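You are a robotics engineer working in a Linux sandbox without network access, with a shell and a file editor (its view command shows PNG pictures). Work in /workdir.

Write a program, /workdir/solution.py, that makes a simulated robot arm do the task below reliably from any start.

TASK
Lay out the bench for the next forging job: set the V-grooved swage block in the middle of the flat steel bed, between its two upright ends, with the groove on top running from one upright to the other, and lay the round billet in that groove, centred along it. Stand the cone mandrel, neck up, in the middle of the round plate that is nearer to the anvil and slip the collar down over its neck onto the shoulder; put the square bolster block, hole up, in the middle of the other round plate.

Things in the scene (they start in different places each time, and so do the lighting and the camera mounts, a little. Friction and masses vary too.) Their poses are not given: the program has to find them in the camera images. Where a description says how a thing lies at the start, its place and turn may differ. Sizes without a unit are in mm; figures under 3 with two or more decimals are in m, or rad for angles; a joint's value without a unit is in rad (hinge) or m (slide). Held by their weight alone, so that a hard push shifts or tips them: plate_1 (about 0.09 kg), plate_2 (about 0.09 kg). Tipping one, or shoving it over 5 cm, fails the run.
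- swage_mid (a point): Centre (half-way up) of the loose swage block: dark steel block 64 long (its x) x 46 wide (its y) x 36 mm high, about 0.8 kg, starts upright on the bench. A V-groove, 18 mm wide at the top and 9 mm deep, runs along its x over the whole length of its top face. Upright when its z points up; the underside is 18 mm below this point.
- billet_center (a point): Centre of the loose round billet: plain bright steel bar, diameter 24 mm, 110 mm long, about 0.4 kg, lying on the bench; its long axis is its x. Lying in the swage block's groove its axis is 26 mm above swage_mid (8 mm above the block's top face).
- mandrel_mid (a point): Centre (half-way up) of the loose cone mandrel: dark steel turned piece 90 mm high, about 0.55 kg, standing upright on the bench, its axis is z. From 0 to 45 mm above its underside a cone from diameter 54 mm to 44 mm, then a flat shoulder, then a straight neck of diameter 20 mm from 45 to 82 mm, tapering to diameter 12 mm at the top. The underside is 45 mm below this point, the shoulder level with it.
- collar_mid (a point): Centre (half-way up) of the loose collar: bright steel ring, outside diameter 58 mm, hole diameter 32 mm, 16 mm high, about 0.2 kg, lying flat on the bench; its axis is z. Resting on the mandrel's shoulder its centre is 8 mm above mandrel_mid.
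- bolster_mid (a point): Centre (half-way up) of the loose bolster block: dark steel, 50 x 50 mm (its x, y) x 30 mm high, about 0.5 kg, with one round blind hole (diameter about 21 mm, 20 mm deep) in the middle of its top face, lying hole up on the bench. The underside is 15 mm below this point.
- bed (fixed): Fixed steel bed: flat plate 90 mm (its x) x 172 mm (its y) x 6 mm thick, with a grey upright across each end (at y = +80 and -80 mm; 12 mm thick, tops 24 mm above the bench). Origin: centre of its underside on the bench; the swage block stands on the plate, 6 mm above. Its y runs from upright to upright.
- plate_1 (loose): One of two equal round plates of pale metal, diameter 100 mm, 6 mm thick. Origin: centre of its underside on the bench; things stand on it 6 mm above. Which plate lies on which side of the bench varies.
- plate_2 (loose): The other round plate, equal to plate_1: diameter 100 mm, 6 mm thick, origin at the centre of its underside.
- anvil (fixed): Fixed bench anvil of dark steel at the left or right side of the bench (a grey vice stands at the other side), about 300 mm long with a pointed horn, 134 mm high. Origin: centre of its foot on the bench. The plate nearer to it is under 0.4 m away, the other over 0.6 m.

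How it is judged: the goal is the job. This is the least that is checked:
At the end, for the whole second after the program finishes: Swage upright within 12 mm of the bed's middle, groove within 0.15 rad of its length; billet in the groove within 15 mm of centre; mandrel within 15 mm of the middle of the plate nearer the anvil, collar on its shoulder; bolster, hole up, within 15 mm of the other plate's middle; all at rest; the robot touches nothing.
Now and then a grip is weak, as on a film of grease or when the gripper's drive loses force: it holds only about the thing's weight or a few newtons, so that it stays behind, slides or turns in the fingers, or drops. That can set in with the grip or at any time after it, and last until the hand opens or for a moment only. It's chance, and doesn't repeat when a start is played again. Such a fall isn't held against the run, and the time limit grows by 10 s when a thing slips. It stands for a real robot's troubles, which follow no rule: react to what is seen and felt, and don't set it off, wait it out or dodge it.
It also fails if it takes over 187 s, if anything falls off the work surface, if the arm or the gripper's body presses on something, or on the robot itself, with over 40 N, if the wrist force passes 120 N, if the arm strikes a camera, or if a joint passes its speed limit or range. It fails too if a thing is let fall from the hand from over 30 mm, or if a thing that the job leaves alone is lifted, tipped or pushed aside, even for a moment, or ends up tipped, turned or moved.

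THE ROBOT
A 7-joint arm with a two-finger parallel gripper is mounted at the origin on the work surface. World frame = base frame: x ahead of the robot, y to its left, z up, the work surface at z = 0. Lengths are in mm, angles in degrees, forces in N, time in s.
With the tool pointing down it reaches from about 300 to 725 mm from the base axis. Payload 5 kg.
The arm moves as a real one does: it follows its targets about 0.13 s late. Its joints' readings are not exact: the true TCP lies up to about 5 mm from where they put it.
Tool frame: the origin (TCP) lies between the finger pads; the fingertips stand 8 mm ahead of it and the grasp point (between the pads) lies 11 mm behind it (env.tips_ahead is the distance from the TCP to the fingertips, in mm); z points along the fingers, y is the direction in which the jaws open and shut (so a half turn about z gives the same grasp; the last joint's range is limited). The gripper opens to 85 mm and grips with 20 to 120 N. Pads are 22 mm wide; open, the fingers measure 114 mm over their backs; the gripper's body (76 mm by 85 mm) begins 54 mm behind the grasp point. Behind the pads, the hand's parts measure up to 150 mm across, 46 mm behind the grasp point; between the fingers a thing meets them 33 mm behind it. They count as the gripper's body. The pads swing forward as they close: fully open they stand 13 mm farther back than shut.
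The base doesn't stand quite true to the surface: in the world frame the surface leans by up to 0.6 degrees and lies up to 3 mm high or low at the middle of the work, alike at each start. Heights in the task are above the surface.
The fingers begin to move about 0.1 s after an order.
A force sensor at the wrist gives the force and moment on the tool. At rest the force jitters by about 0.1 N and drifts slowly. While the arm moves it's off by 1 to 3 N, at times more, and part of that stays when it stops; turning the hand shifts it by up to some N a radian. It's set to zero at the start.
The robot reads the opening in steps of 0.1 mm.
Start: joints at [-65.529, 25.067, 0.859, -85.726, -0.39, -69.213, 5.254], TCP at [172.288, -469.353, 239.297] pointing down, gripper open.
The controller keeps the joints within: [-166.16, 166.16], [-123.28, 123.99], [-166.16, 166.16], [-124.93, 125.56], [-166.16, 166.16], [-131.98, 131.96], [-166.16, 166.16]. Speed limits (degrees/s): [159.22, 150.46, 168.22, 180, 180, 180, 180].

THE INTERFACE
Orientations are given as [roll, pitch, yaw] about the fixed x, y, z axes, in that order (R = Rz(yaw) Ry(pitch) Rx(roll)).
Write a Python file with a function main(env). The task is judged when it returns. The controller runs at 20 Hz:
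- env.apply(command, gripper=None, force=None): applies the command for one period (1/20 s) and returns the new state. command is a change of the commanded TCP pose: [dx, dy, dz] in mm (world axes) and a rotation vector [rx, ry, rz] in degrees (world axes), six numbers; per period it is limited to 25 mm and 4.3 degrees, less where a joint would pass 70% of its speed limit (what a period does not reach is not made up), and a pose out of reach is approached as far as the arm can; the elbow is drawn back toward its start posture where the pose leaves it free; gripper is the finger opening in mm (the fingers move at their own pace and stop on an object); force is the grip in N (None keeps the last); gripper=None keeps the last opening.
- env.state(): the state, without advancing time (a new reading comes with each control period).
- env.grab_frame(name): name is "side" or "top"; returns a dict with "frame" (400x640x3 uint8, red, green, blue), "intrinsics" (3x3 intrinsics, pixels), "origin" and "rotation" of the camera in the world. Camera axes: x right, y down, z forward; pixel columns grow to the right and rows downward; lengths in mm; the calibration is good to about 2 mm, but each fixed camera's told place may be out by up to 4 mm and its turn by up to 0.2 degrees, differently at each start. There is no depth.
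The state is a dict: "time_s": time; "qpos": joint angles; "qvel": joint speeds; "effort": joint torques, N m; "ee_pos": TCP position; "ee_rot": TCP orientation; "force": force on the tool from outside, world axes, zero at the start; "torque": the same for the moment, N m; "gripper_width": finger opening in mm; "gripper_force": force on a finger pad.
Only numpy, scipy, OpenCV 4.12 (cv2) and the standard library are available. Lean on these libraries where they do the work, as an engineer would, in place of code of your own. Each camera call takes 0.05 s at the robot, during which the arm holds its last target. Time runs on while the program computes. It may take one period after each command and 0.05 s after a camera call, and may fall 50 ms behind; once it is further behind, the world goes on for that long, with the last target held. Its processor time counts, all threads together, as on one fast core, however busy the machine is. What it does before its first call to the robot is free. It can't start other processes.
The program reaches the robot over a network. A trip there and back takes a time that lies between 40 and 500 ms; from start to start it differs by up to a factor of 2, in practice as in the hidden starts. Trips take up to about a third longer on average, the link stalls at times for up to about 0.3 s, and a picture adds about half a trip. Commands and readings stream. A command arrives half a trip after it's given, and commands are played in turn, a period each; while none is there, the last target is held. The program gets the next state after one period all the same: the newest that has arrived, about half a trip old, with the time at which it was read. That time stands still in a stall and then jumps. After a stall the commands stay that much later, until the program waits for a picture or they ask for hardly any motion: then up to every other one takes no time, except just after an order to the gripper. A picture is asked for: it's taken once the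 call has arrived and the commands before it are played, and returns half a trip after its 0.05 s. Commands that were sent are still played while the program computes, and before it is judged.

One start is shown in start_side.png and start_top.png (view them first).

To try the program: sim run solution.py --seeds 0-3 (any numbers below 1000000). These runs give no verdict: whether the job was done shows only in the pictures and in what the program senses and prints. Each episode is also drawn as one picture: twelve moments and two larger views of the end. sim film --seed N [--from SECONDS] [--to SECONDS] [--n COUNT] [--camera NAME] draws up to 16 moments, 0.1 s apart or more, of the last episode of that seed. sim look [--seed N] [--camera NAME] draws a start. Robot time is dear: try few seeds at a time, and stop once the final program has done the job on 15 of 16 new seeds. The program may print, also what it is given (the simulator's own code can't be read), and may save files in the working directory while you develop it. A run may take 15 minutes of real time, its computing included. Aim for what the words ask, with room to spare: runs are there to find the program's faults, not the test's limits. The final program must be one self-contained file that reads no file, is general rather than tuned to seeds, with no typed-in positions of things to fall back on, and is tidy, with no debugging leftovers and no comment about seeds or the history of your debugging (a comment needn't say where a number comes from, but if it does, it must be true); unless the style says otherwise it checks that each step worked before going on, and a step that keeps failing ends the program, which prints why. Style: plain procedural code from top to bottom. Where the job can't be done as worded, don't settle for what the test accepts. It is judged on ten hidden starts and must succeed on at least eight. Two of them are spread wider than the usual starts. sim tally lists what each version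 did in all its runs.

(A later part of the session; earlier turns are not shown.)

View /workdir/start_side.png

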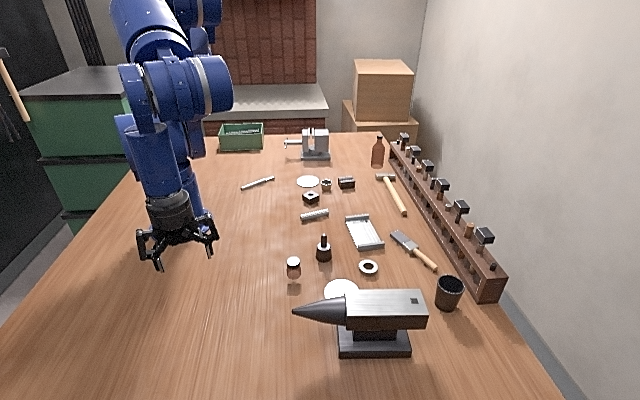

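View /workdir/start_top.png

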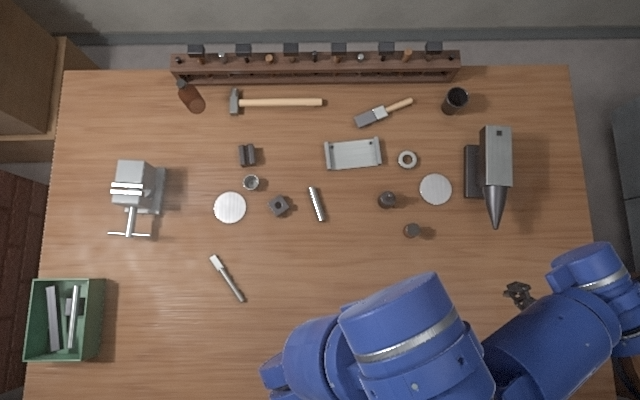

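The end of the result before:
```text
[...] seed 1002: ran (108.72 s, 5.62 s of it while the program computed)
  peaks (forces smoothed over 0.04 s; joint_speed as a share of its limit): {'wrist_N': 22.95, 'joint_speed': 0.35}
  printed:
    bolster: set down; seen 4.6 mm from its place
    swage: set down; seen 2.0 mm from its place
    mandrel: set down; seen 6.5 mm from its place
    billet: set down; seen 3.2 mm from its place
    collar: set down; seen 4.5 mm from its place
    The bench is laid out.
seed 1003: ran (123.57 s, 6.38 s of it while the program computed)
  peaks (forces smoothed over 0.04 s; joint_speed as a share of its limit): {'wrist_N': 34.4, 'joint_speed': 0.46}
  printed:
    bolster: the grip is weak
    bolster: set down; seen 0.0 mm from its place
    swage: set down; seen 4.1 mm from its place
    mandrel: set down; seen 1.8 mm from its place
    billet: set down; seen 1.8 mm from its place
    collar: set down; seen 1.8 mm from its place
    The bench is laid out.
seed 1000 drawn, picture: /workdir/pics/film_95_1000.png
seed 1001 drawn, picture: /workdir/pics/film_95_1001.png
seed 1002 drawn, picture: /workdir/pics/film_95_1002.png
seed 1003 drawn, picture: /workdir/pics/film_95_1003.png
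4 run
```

```bash
cd /workdir; sim run solution.py --seeds 1004-1009 | tee -a final.log | grep -v drawn
```

```text
seed 1004: ran (112.98 s, 4.3 s of it while the program computed)
  peaks (forces smoothed over 0.04 s; joint_speed as a share of its limit): {'wrist_N': 36.2, 'joint_speed': 0.38}
  printed:
    bolster: set down; seen 4.5 mm from its place
    swage: set down; seen 5.1 mm from its place
    mandrel: set down; seen 7.5 mm from its place
    billet: set down; seen 3.6 mm from its place
    collar: set down; seen 1.6 mm from its place
    The bench is laid out.
seed 1005: ran (132.02 s, 3.95 s of it while the program computed)
  peaks (forces smoothed over 0.04 s; joint_speed as a share of its limit): {'wrist_N': 30.93, 'joint_speed': 0.32}
  printed:
    bolster: set down; seen 5.5 mm from its place
    swage: set down; seen 3.6 mm from its place
    mandrel: set down; seen 8.1 mm from its place
    mandrel: set down; seen 0.7 mm from its place
    billet: set down; seen 5.5 mm from its place
    collar: set down; seen 1.1 mm from its place
    The bench is laid out.
seed 1006: ran (121.33 s, 4.9 s of it while the program computed)
  peaks (forces smoothed over 0.04 s; joint_speed as a share of its limit): {'wrist_N': 28.64, 'joint_speed': 0.36}
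  printed:
    bolster: set down; seen 2.1 mm from its place
    swage: set down; seen 3.0 mm from its place
    mandrel: set down; seen 3.5 mm from its place
    billet: set down; seen 3.6 mm from its place
    collar: set down; seen 1.6 mm from its place
    The bench is laid out.
seed 1007: ran (122.53 s, 4.98 s of it while the program computed)
  peaks (forces smoothed over 0.04 s; joint_speed as a share of its limit): {'wrist_N': 32.37, 'joint_speed': 0.48}
  printed:
    bolster: set down; seen 5.7 mm from its place
    swage: the grip is weak
    swage: the grip is weak
    swage: set down; seen 6.1 mm from its place
    mandrel: set down; seen 1.8 mm from its place
    billet: set down; seen 6.2 mm from its place
    collar: set down; seen 1.1 mm from its place
    The bench is laid out.
seed 1008: ran (113.29 s, 3.01 s of it while the program computed)
  peaks (forces smoothed over 0.04 s; joint_speed as a share of its limit): {'wrist_N': 30.12, 'joint_speed': 0.43}
  printed:
    bolster: set down; seen 4.7 mm from its place
    swage: set down; seen 3.6 mm from its place
    mandrel: set down; seen 0.5 mm from its place
    billet: set down; seen 1.0 mm from its place
    collar: set down; seen 1.1 mm from its place
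    The bench is laid out.
seed 1009: ran (107.59 s, 3.21 s of it while the program computed)
  peaks (forces smoothed over 0.04 s; joint_speed as a share of its limit): {'wrist_N': 26.35, 'joint_speed': 0.35}
  printed:
    bolster: set down; seen 6.6 mm from its place
    swage: set down; seen 6.7 mm from its place
    mandrel: set down; seen 3.5 mm from its place
    billet: set down; seen 2.5 mm from its place
    collar: set down; seen 1.5 mm from its place
    The bench is laid out.
6 run
```

```bash
cd /workdir; sim run solution.py --seeds 1010-1015 | tee -a final.log | grep -v drawn; python3 - <<'E'
import re,cv2,numpy as np
ps=re.findall(r'picture: (\S+)',open('/workdir/final.log').read())
ims=[]
for p in ps:
    im=cv2.imread(p); a=im[755:1005,30:570]; b=im[790:1040,820:1060]
    t=np.hstack([a,b]); cv2.putText(t,p[-8:-4],(5,15),0,.5,(0,255,255)); ims.append(cv2.resize(t,None,fx=1.25,fy=1.25,interpolation=cv2.INTER_CUBIC))
for k in range(2): cv2.imwrite(f'/workdir/pics/e{k}.png',np.vstack([np.hstack(ims[8*k+2*r:8*k+2*r+2]) for r in range(4)]))
E
```

View /workdir/pics/e0.png

View /workdir/pics/e1.png

```text
seed 1010: ran (120.56 s, 5.35 s of it while the program computed)
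  peaks (forces smoothed over 0.04 s; joint_speed as a share of its limit): {'wrist_N': 24.57, 'joint_speed': 0.45}
  printed:
    bolster: set down; seen 5.7 mm from its place
    swage: set down; seen 1.6 mm from its place
    mandrel: set down; seen 4.1 mm from its place
    billet: set down; seen 1.8 mm from its place
    collar: set down; seen 1.4 mm from its place
    The bench is laid out.
seed 1011: ran (119.51 s, 5.38 s of it while the program computed)
  peaks (forces smoothed over 0.04 s; joint_speed as a share of its limit): {'wrist_N': 26.22, 'joint_speed': 0.34}
  printed:
    bolster: set down; seen 3.6 mm from its place
    swage: set down; seen 3.9 mm from its place
    mandrel: set down; seen 1.5 mm from its place
    billet: set down; seen 1.1 mm from its place
    collar: set down; seen 2.5 mm from its place
    The bench is laid out.
seed 1012: ran (117.31 s, 3.51 s of it while the program computed)
  peaks (forces smoothed over 0.04 s; joint_speed as a share of its limit): {'wrist_N': 34.17, 'joint_speed': 0.48}
  printed:
    bolster: set down; seen 3.0 mm from its place
    swage: set down; seen 3.4 mm from its place
    mandrel: set down; seen 2.9 mm from its place
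    billet: set down; seen 2.1 mm from its place
    collar: the grip is weak
    collar: set down; seen 2.5 mm from its place
    The bench is laid out.
seed 1013: ran (110.32 s, 5.22 s of it while the program computed)
  peaks (forces smoothed over 0.04 s; joint_speed as a share of its limit): {'wrist_N': 31.47, 'joint_speed': 0.54}
  printed:
    bolster: set down; seen 4.0 mm from its place
    swage: set down; seen 2.5 mm from its place
    mandrel: set down; seen 1.1 mm from its place
    billet: set down; seen 6.7 mm from its place
    collar: set down; seen 1.6 mm from its place
    The bench is laid out.
seed 1014: ran (108.07 s, 3.17 s of it while the program computed)
  peaks (forces smoothed over 0.04 s; joint_speed as a share of its limit): {'wrist_N': 25.88, 'joint_speed': 0.51}
  printed:
    bolster: set down; seen 2.1 mm from its place
    swage: set down; seen 0.7 mm from its place
    mandrel: set down; seen 3.5 mm from its place
    billet: set down; seen 1.8 mm from its place
    collar: set down; seen 1.0 mm from its place
    The bench is laid out.
seed 1015: ran (117.34 s, 4.51 s of it while the program computed)
  peaks (forces smoothed over 0.04 s; joint_speed as a share of its limit): {'wrist_N': 29.35, 'joint_speed': 0.43}
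  printed:
    bolster: set down; seen 2.1 mm from its place
    swage: the grip is weak
    swage: set down; seen 4.3 mm from its place
    mandrel: set down; seen 6.7 mm from its place
    billet: set down; seen 1.0 mm from its place
    collar: the grip is weak
    collar: set down; seen 1.6 mm from its place
    The bench is laid out.
6 run
```

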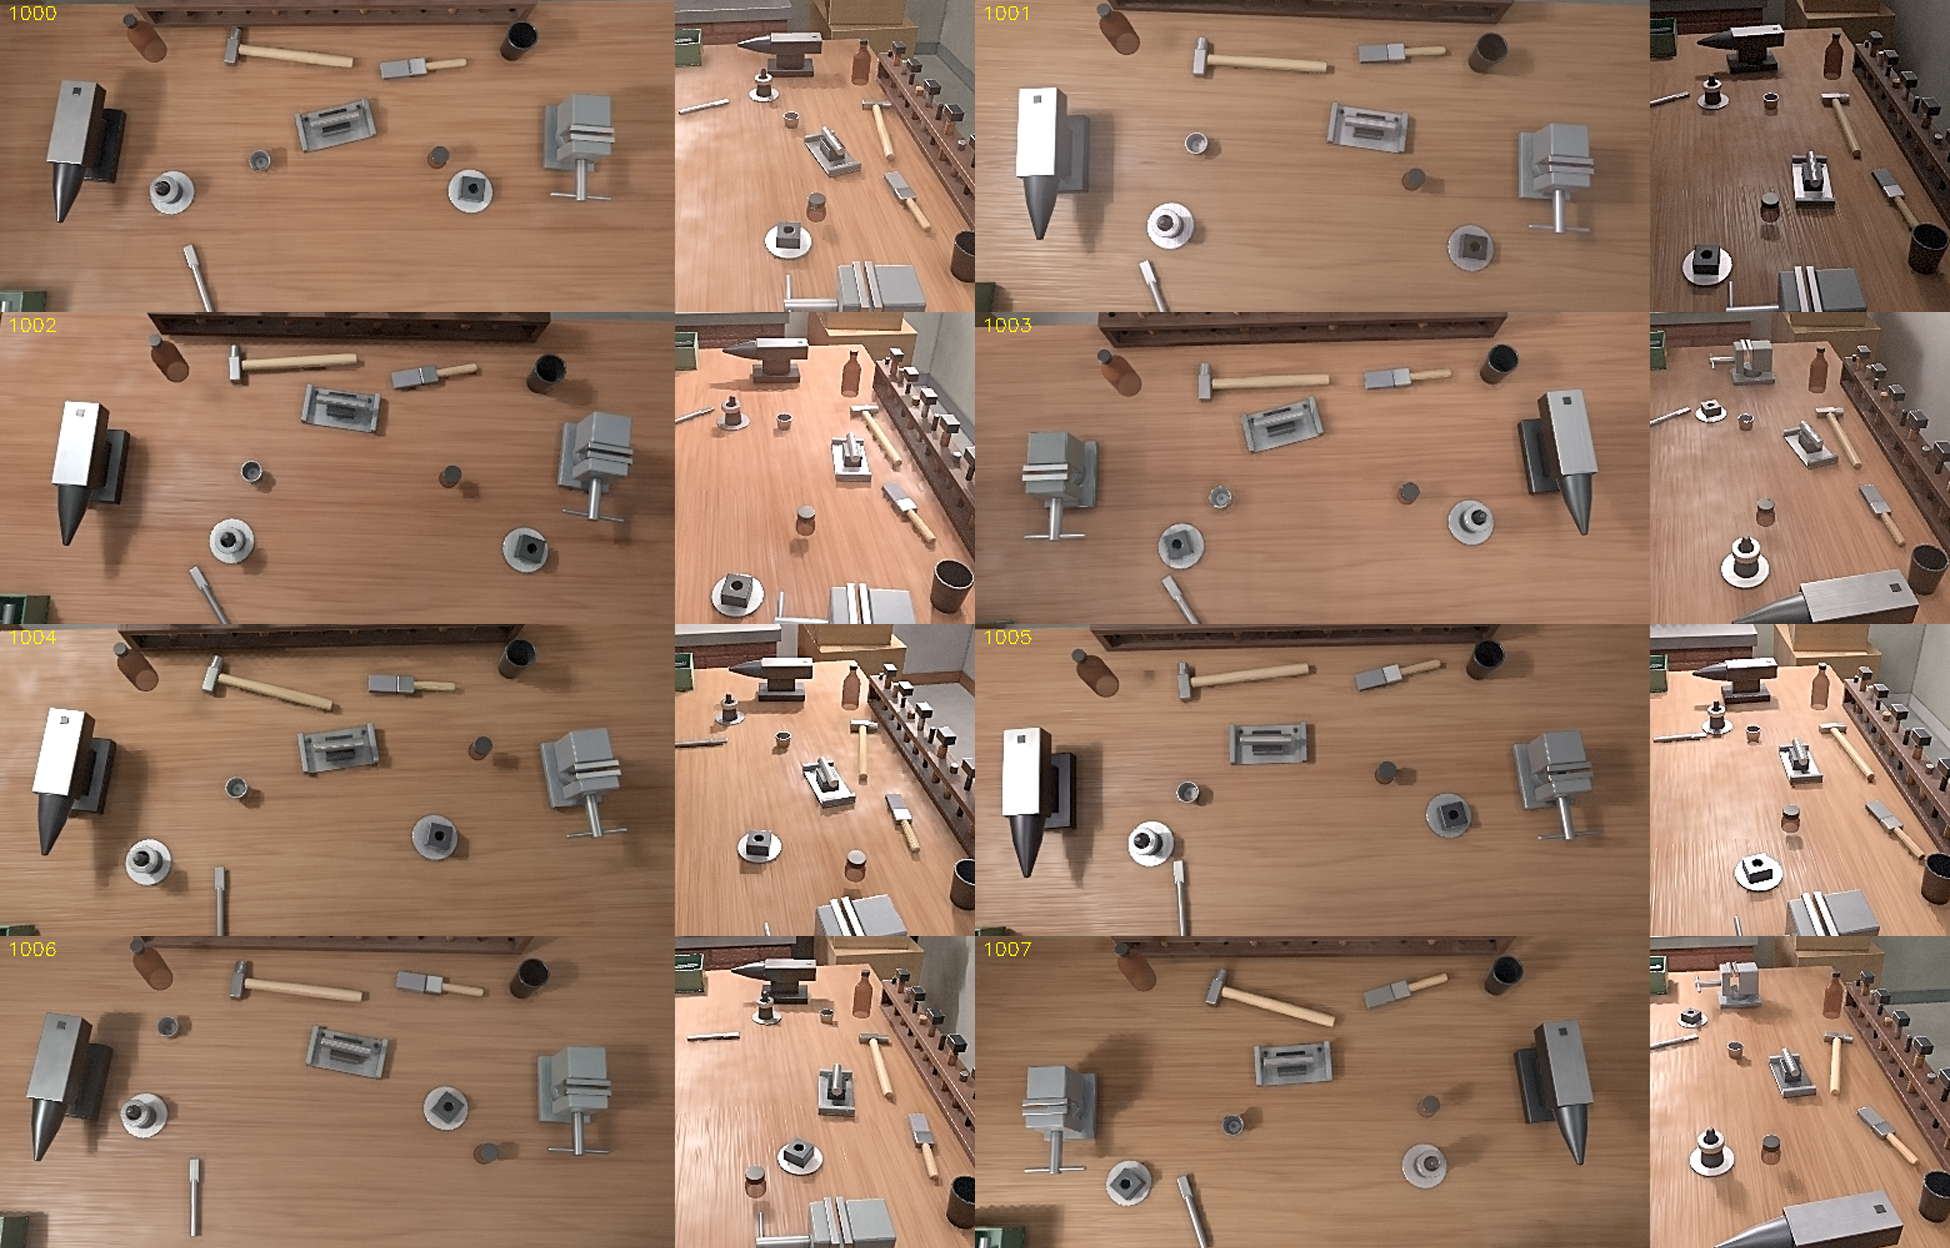

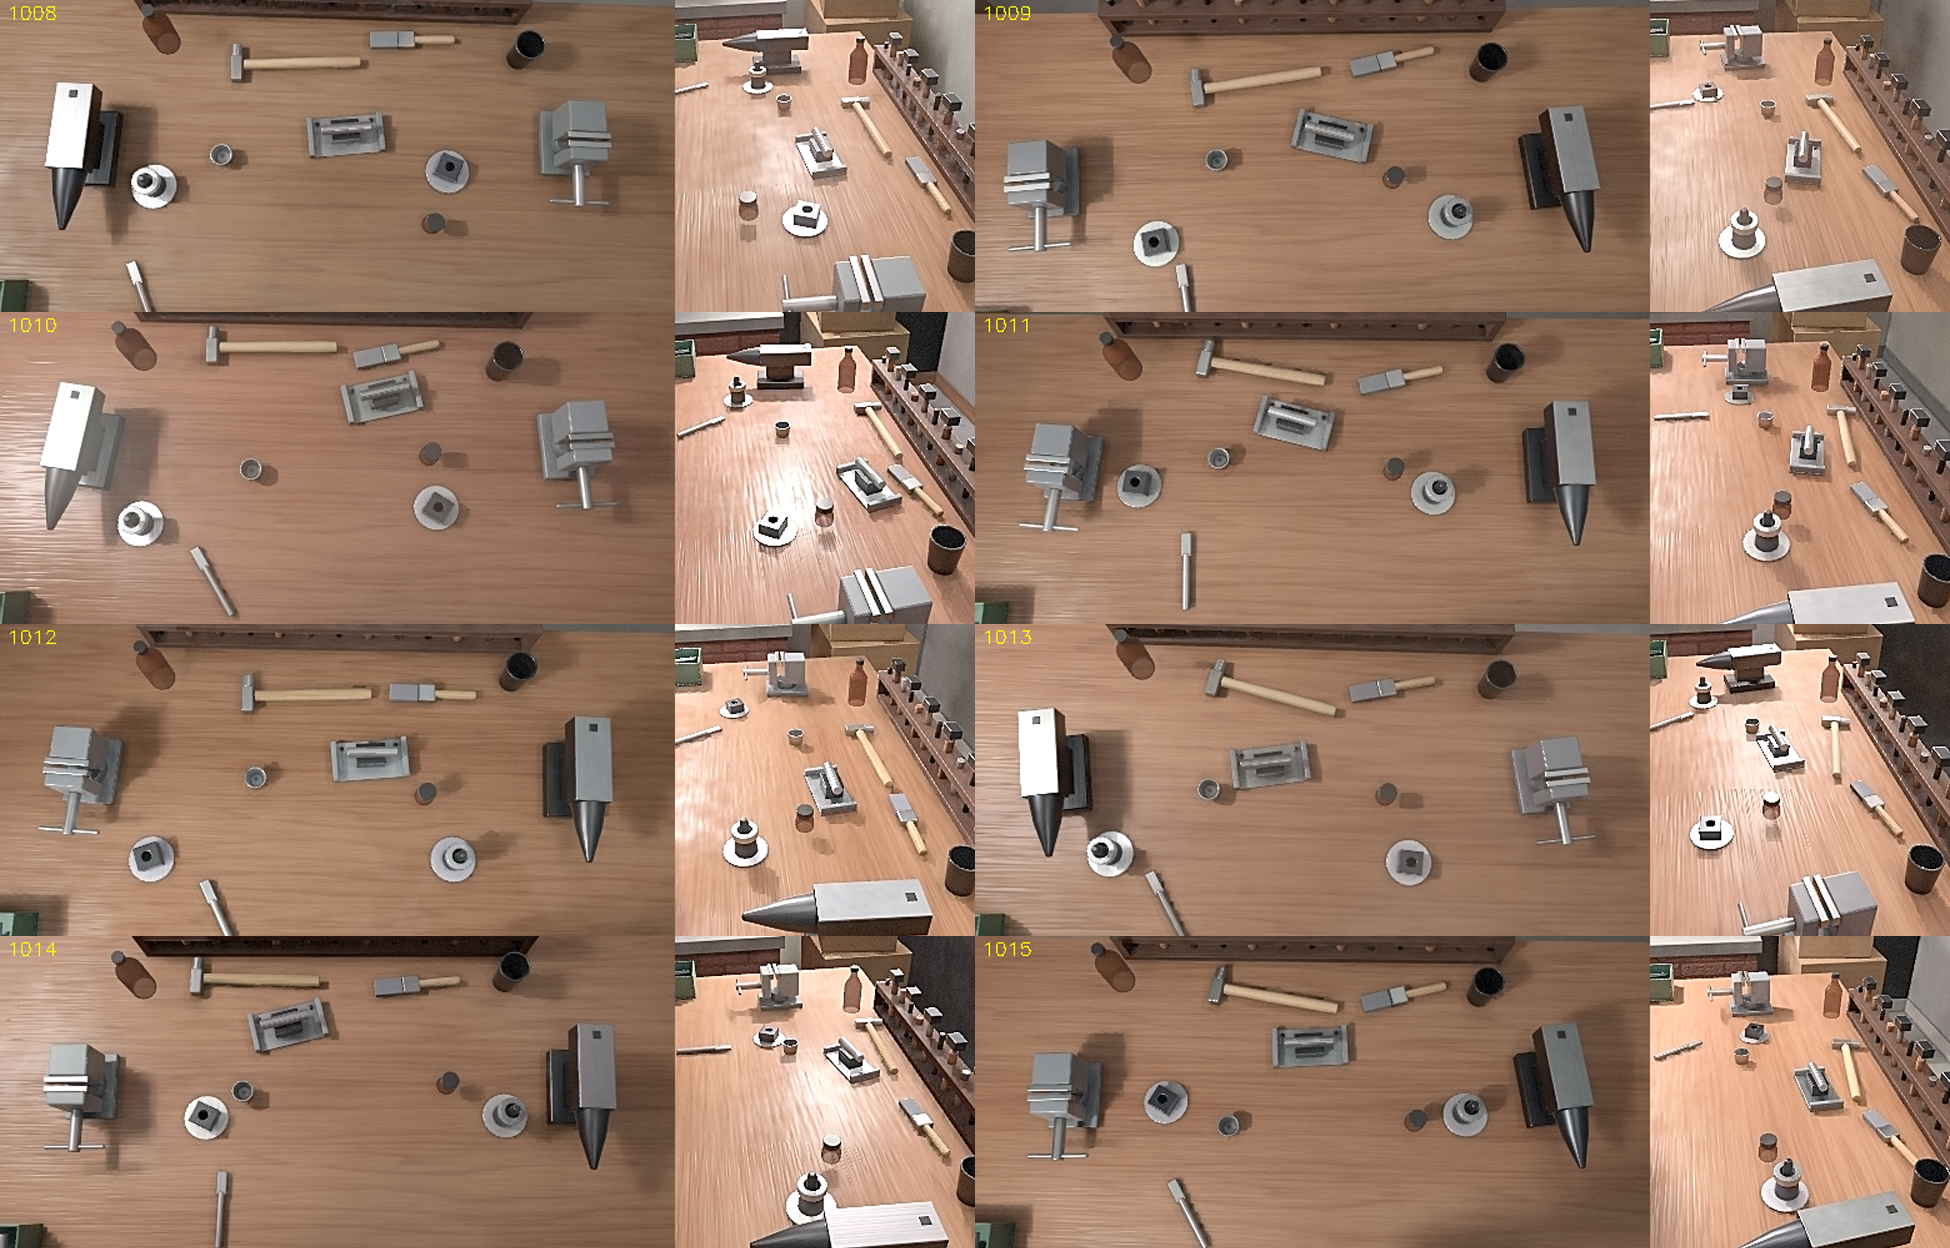

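```bash
cd /workdir; for s in $(seq 1000 1015); do sim film --seed $s --n 2 --camera top; done > films.log; python3 - <<'E'
import re,cv2,numpy as np
out=[]
for p in re.findall(r'picture: (\S+)',open('/workdir/films.log').read()):
    im=cv2.imread(p); h,w=im.shape[:2]; a,b=im[:,:w//2],im[:,w//2:w//2*2]
    d=cv2.absdiff(cv2.GaussianBlur(a,(0,0),1),cv2.GaussianBlur(b,(0,0),1)).max(2)
    v=b.copy(); v[d>18]=(0,0,255); out.append(cv2.resize(v,(480,int(480*h/(w//2)))))
print(im.shape)
cv2.imwrite('/workdir/pics/d.png',np.vstack([np.hstack(out[4*r:4*r+4]) for r in range(4)]))
E
md5sum solution.py; sim tally | tail -30
```

View /workdir/pics/d.png

```text
(450, 1200, 3)
fdf05898fda4dd2d3833940a10142a9d  solution.py
version 1, cap.py: 2 runs, on seeds 0-1; peak wrist force 0 N, highest fall 0 mm, largest shift of a thing to be left alone 0 mm
version 2, cap.py: 70 runs, on seeds 2-71; peak wrist force 0 N, highest fall 0 mm, largest shift of a thing to be left alone 0 mm
version 3, exp.py: 2 runs, on seeds 0-1; peak wrist force 109 N, highest fall 0 mm, largest shift of a thing to be left alone 0 mm
version 4, dev.py: 2 runs, on seeds 0-1; peak wrist force 122 N, highest fall 0 mm, largest shift of a thing to be left alone 0 mm
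version 5, dev.py: 4 runs, on seeds 1-4; peak wrist force 45 N, highest fall 0 mm, largest shift of a thing to be left alone 0 mm
version 6, dev.py: 4 runs, on seeds 9,12-13,17; peak wrist force 56 N, highest fall 0 mm, largest shift of a thing to be left alone 0 mm
version 7, dev.py: 2 runs, on seeds 5-6; peak wrist force 36 N, highest fall 29 mm, largest shift of a thing to be left alone 0 mm
version 8, dev.py: 2 runs, on seeds 7-8; peak wrist force 31 N, highest fall 17 mm, largest shift of a thing to be left alone 14 mm
version 9, dev.py: 1 runs, on seeds 64; peak wrist force 28 N, highest fall 0 mm, largest shift of a thing to be left alone 0 mm
version 10, dev.py: 2 runs, on seeds 59,71; peak wrist force 29 N, highest fall 69 mm, largest shift of a thing to be left alone 0 mm
version 11, solution.py as it stands: 16 runs, on seeds 1000-1015; peak wrist force 36 N, highest fall 0 mm, largest shift of a thing to be left alone 0 mm
```

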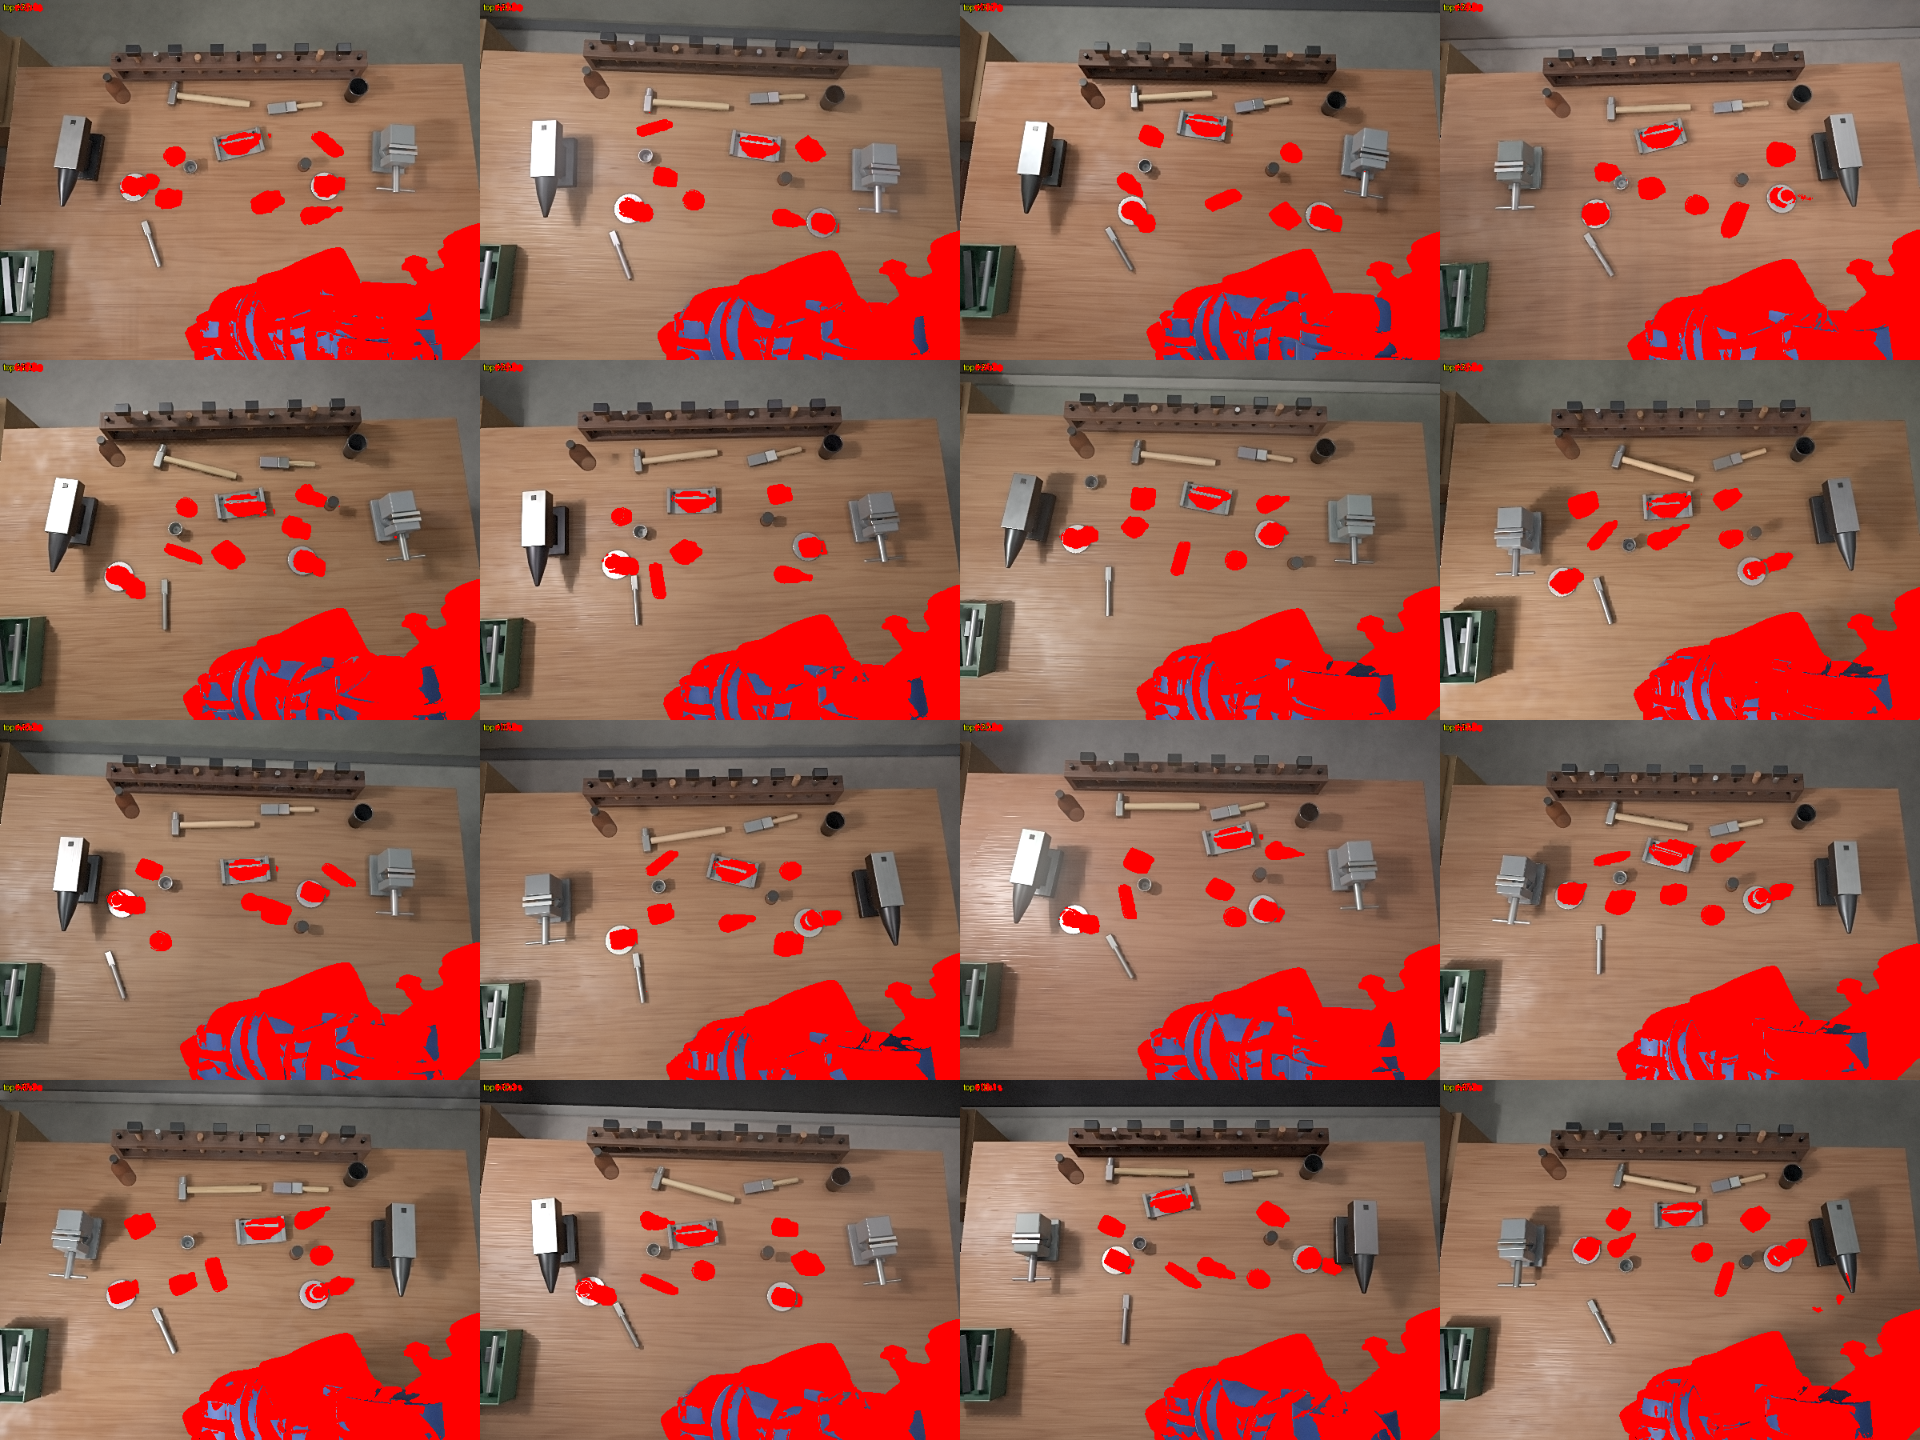

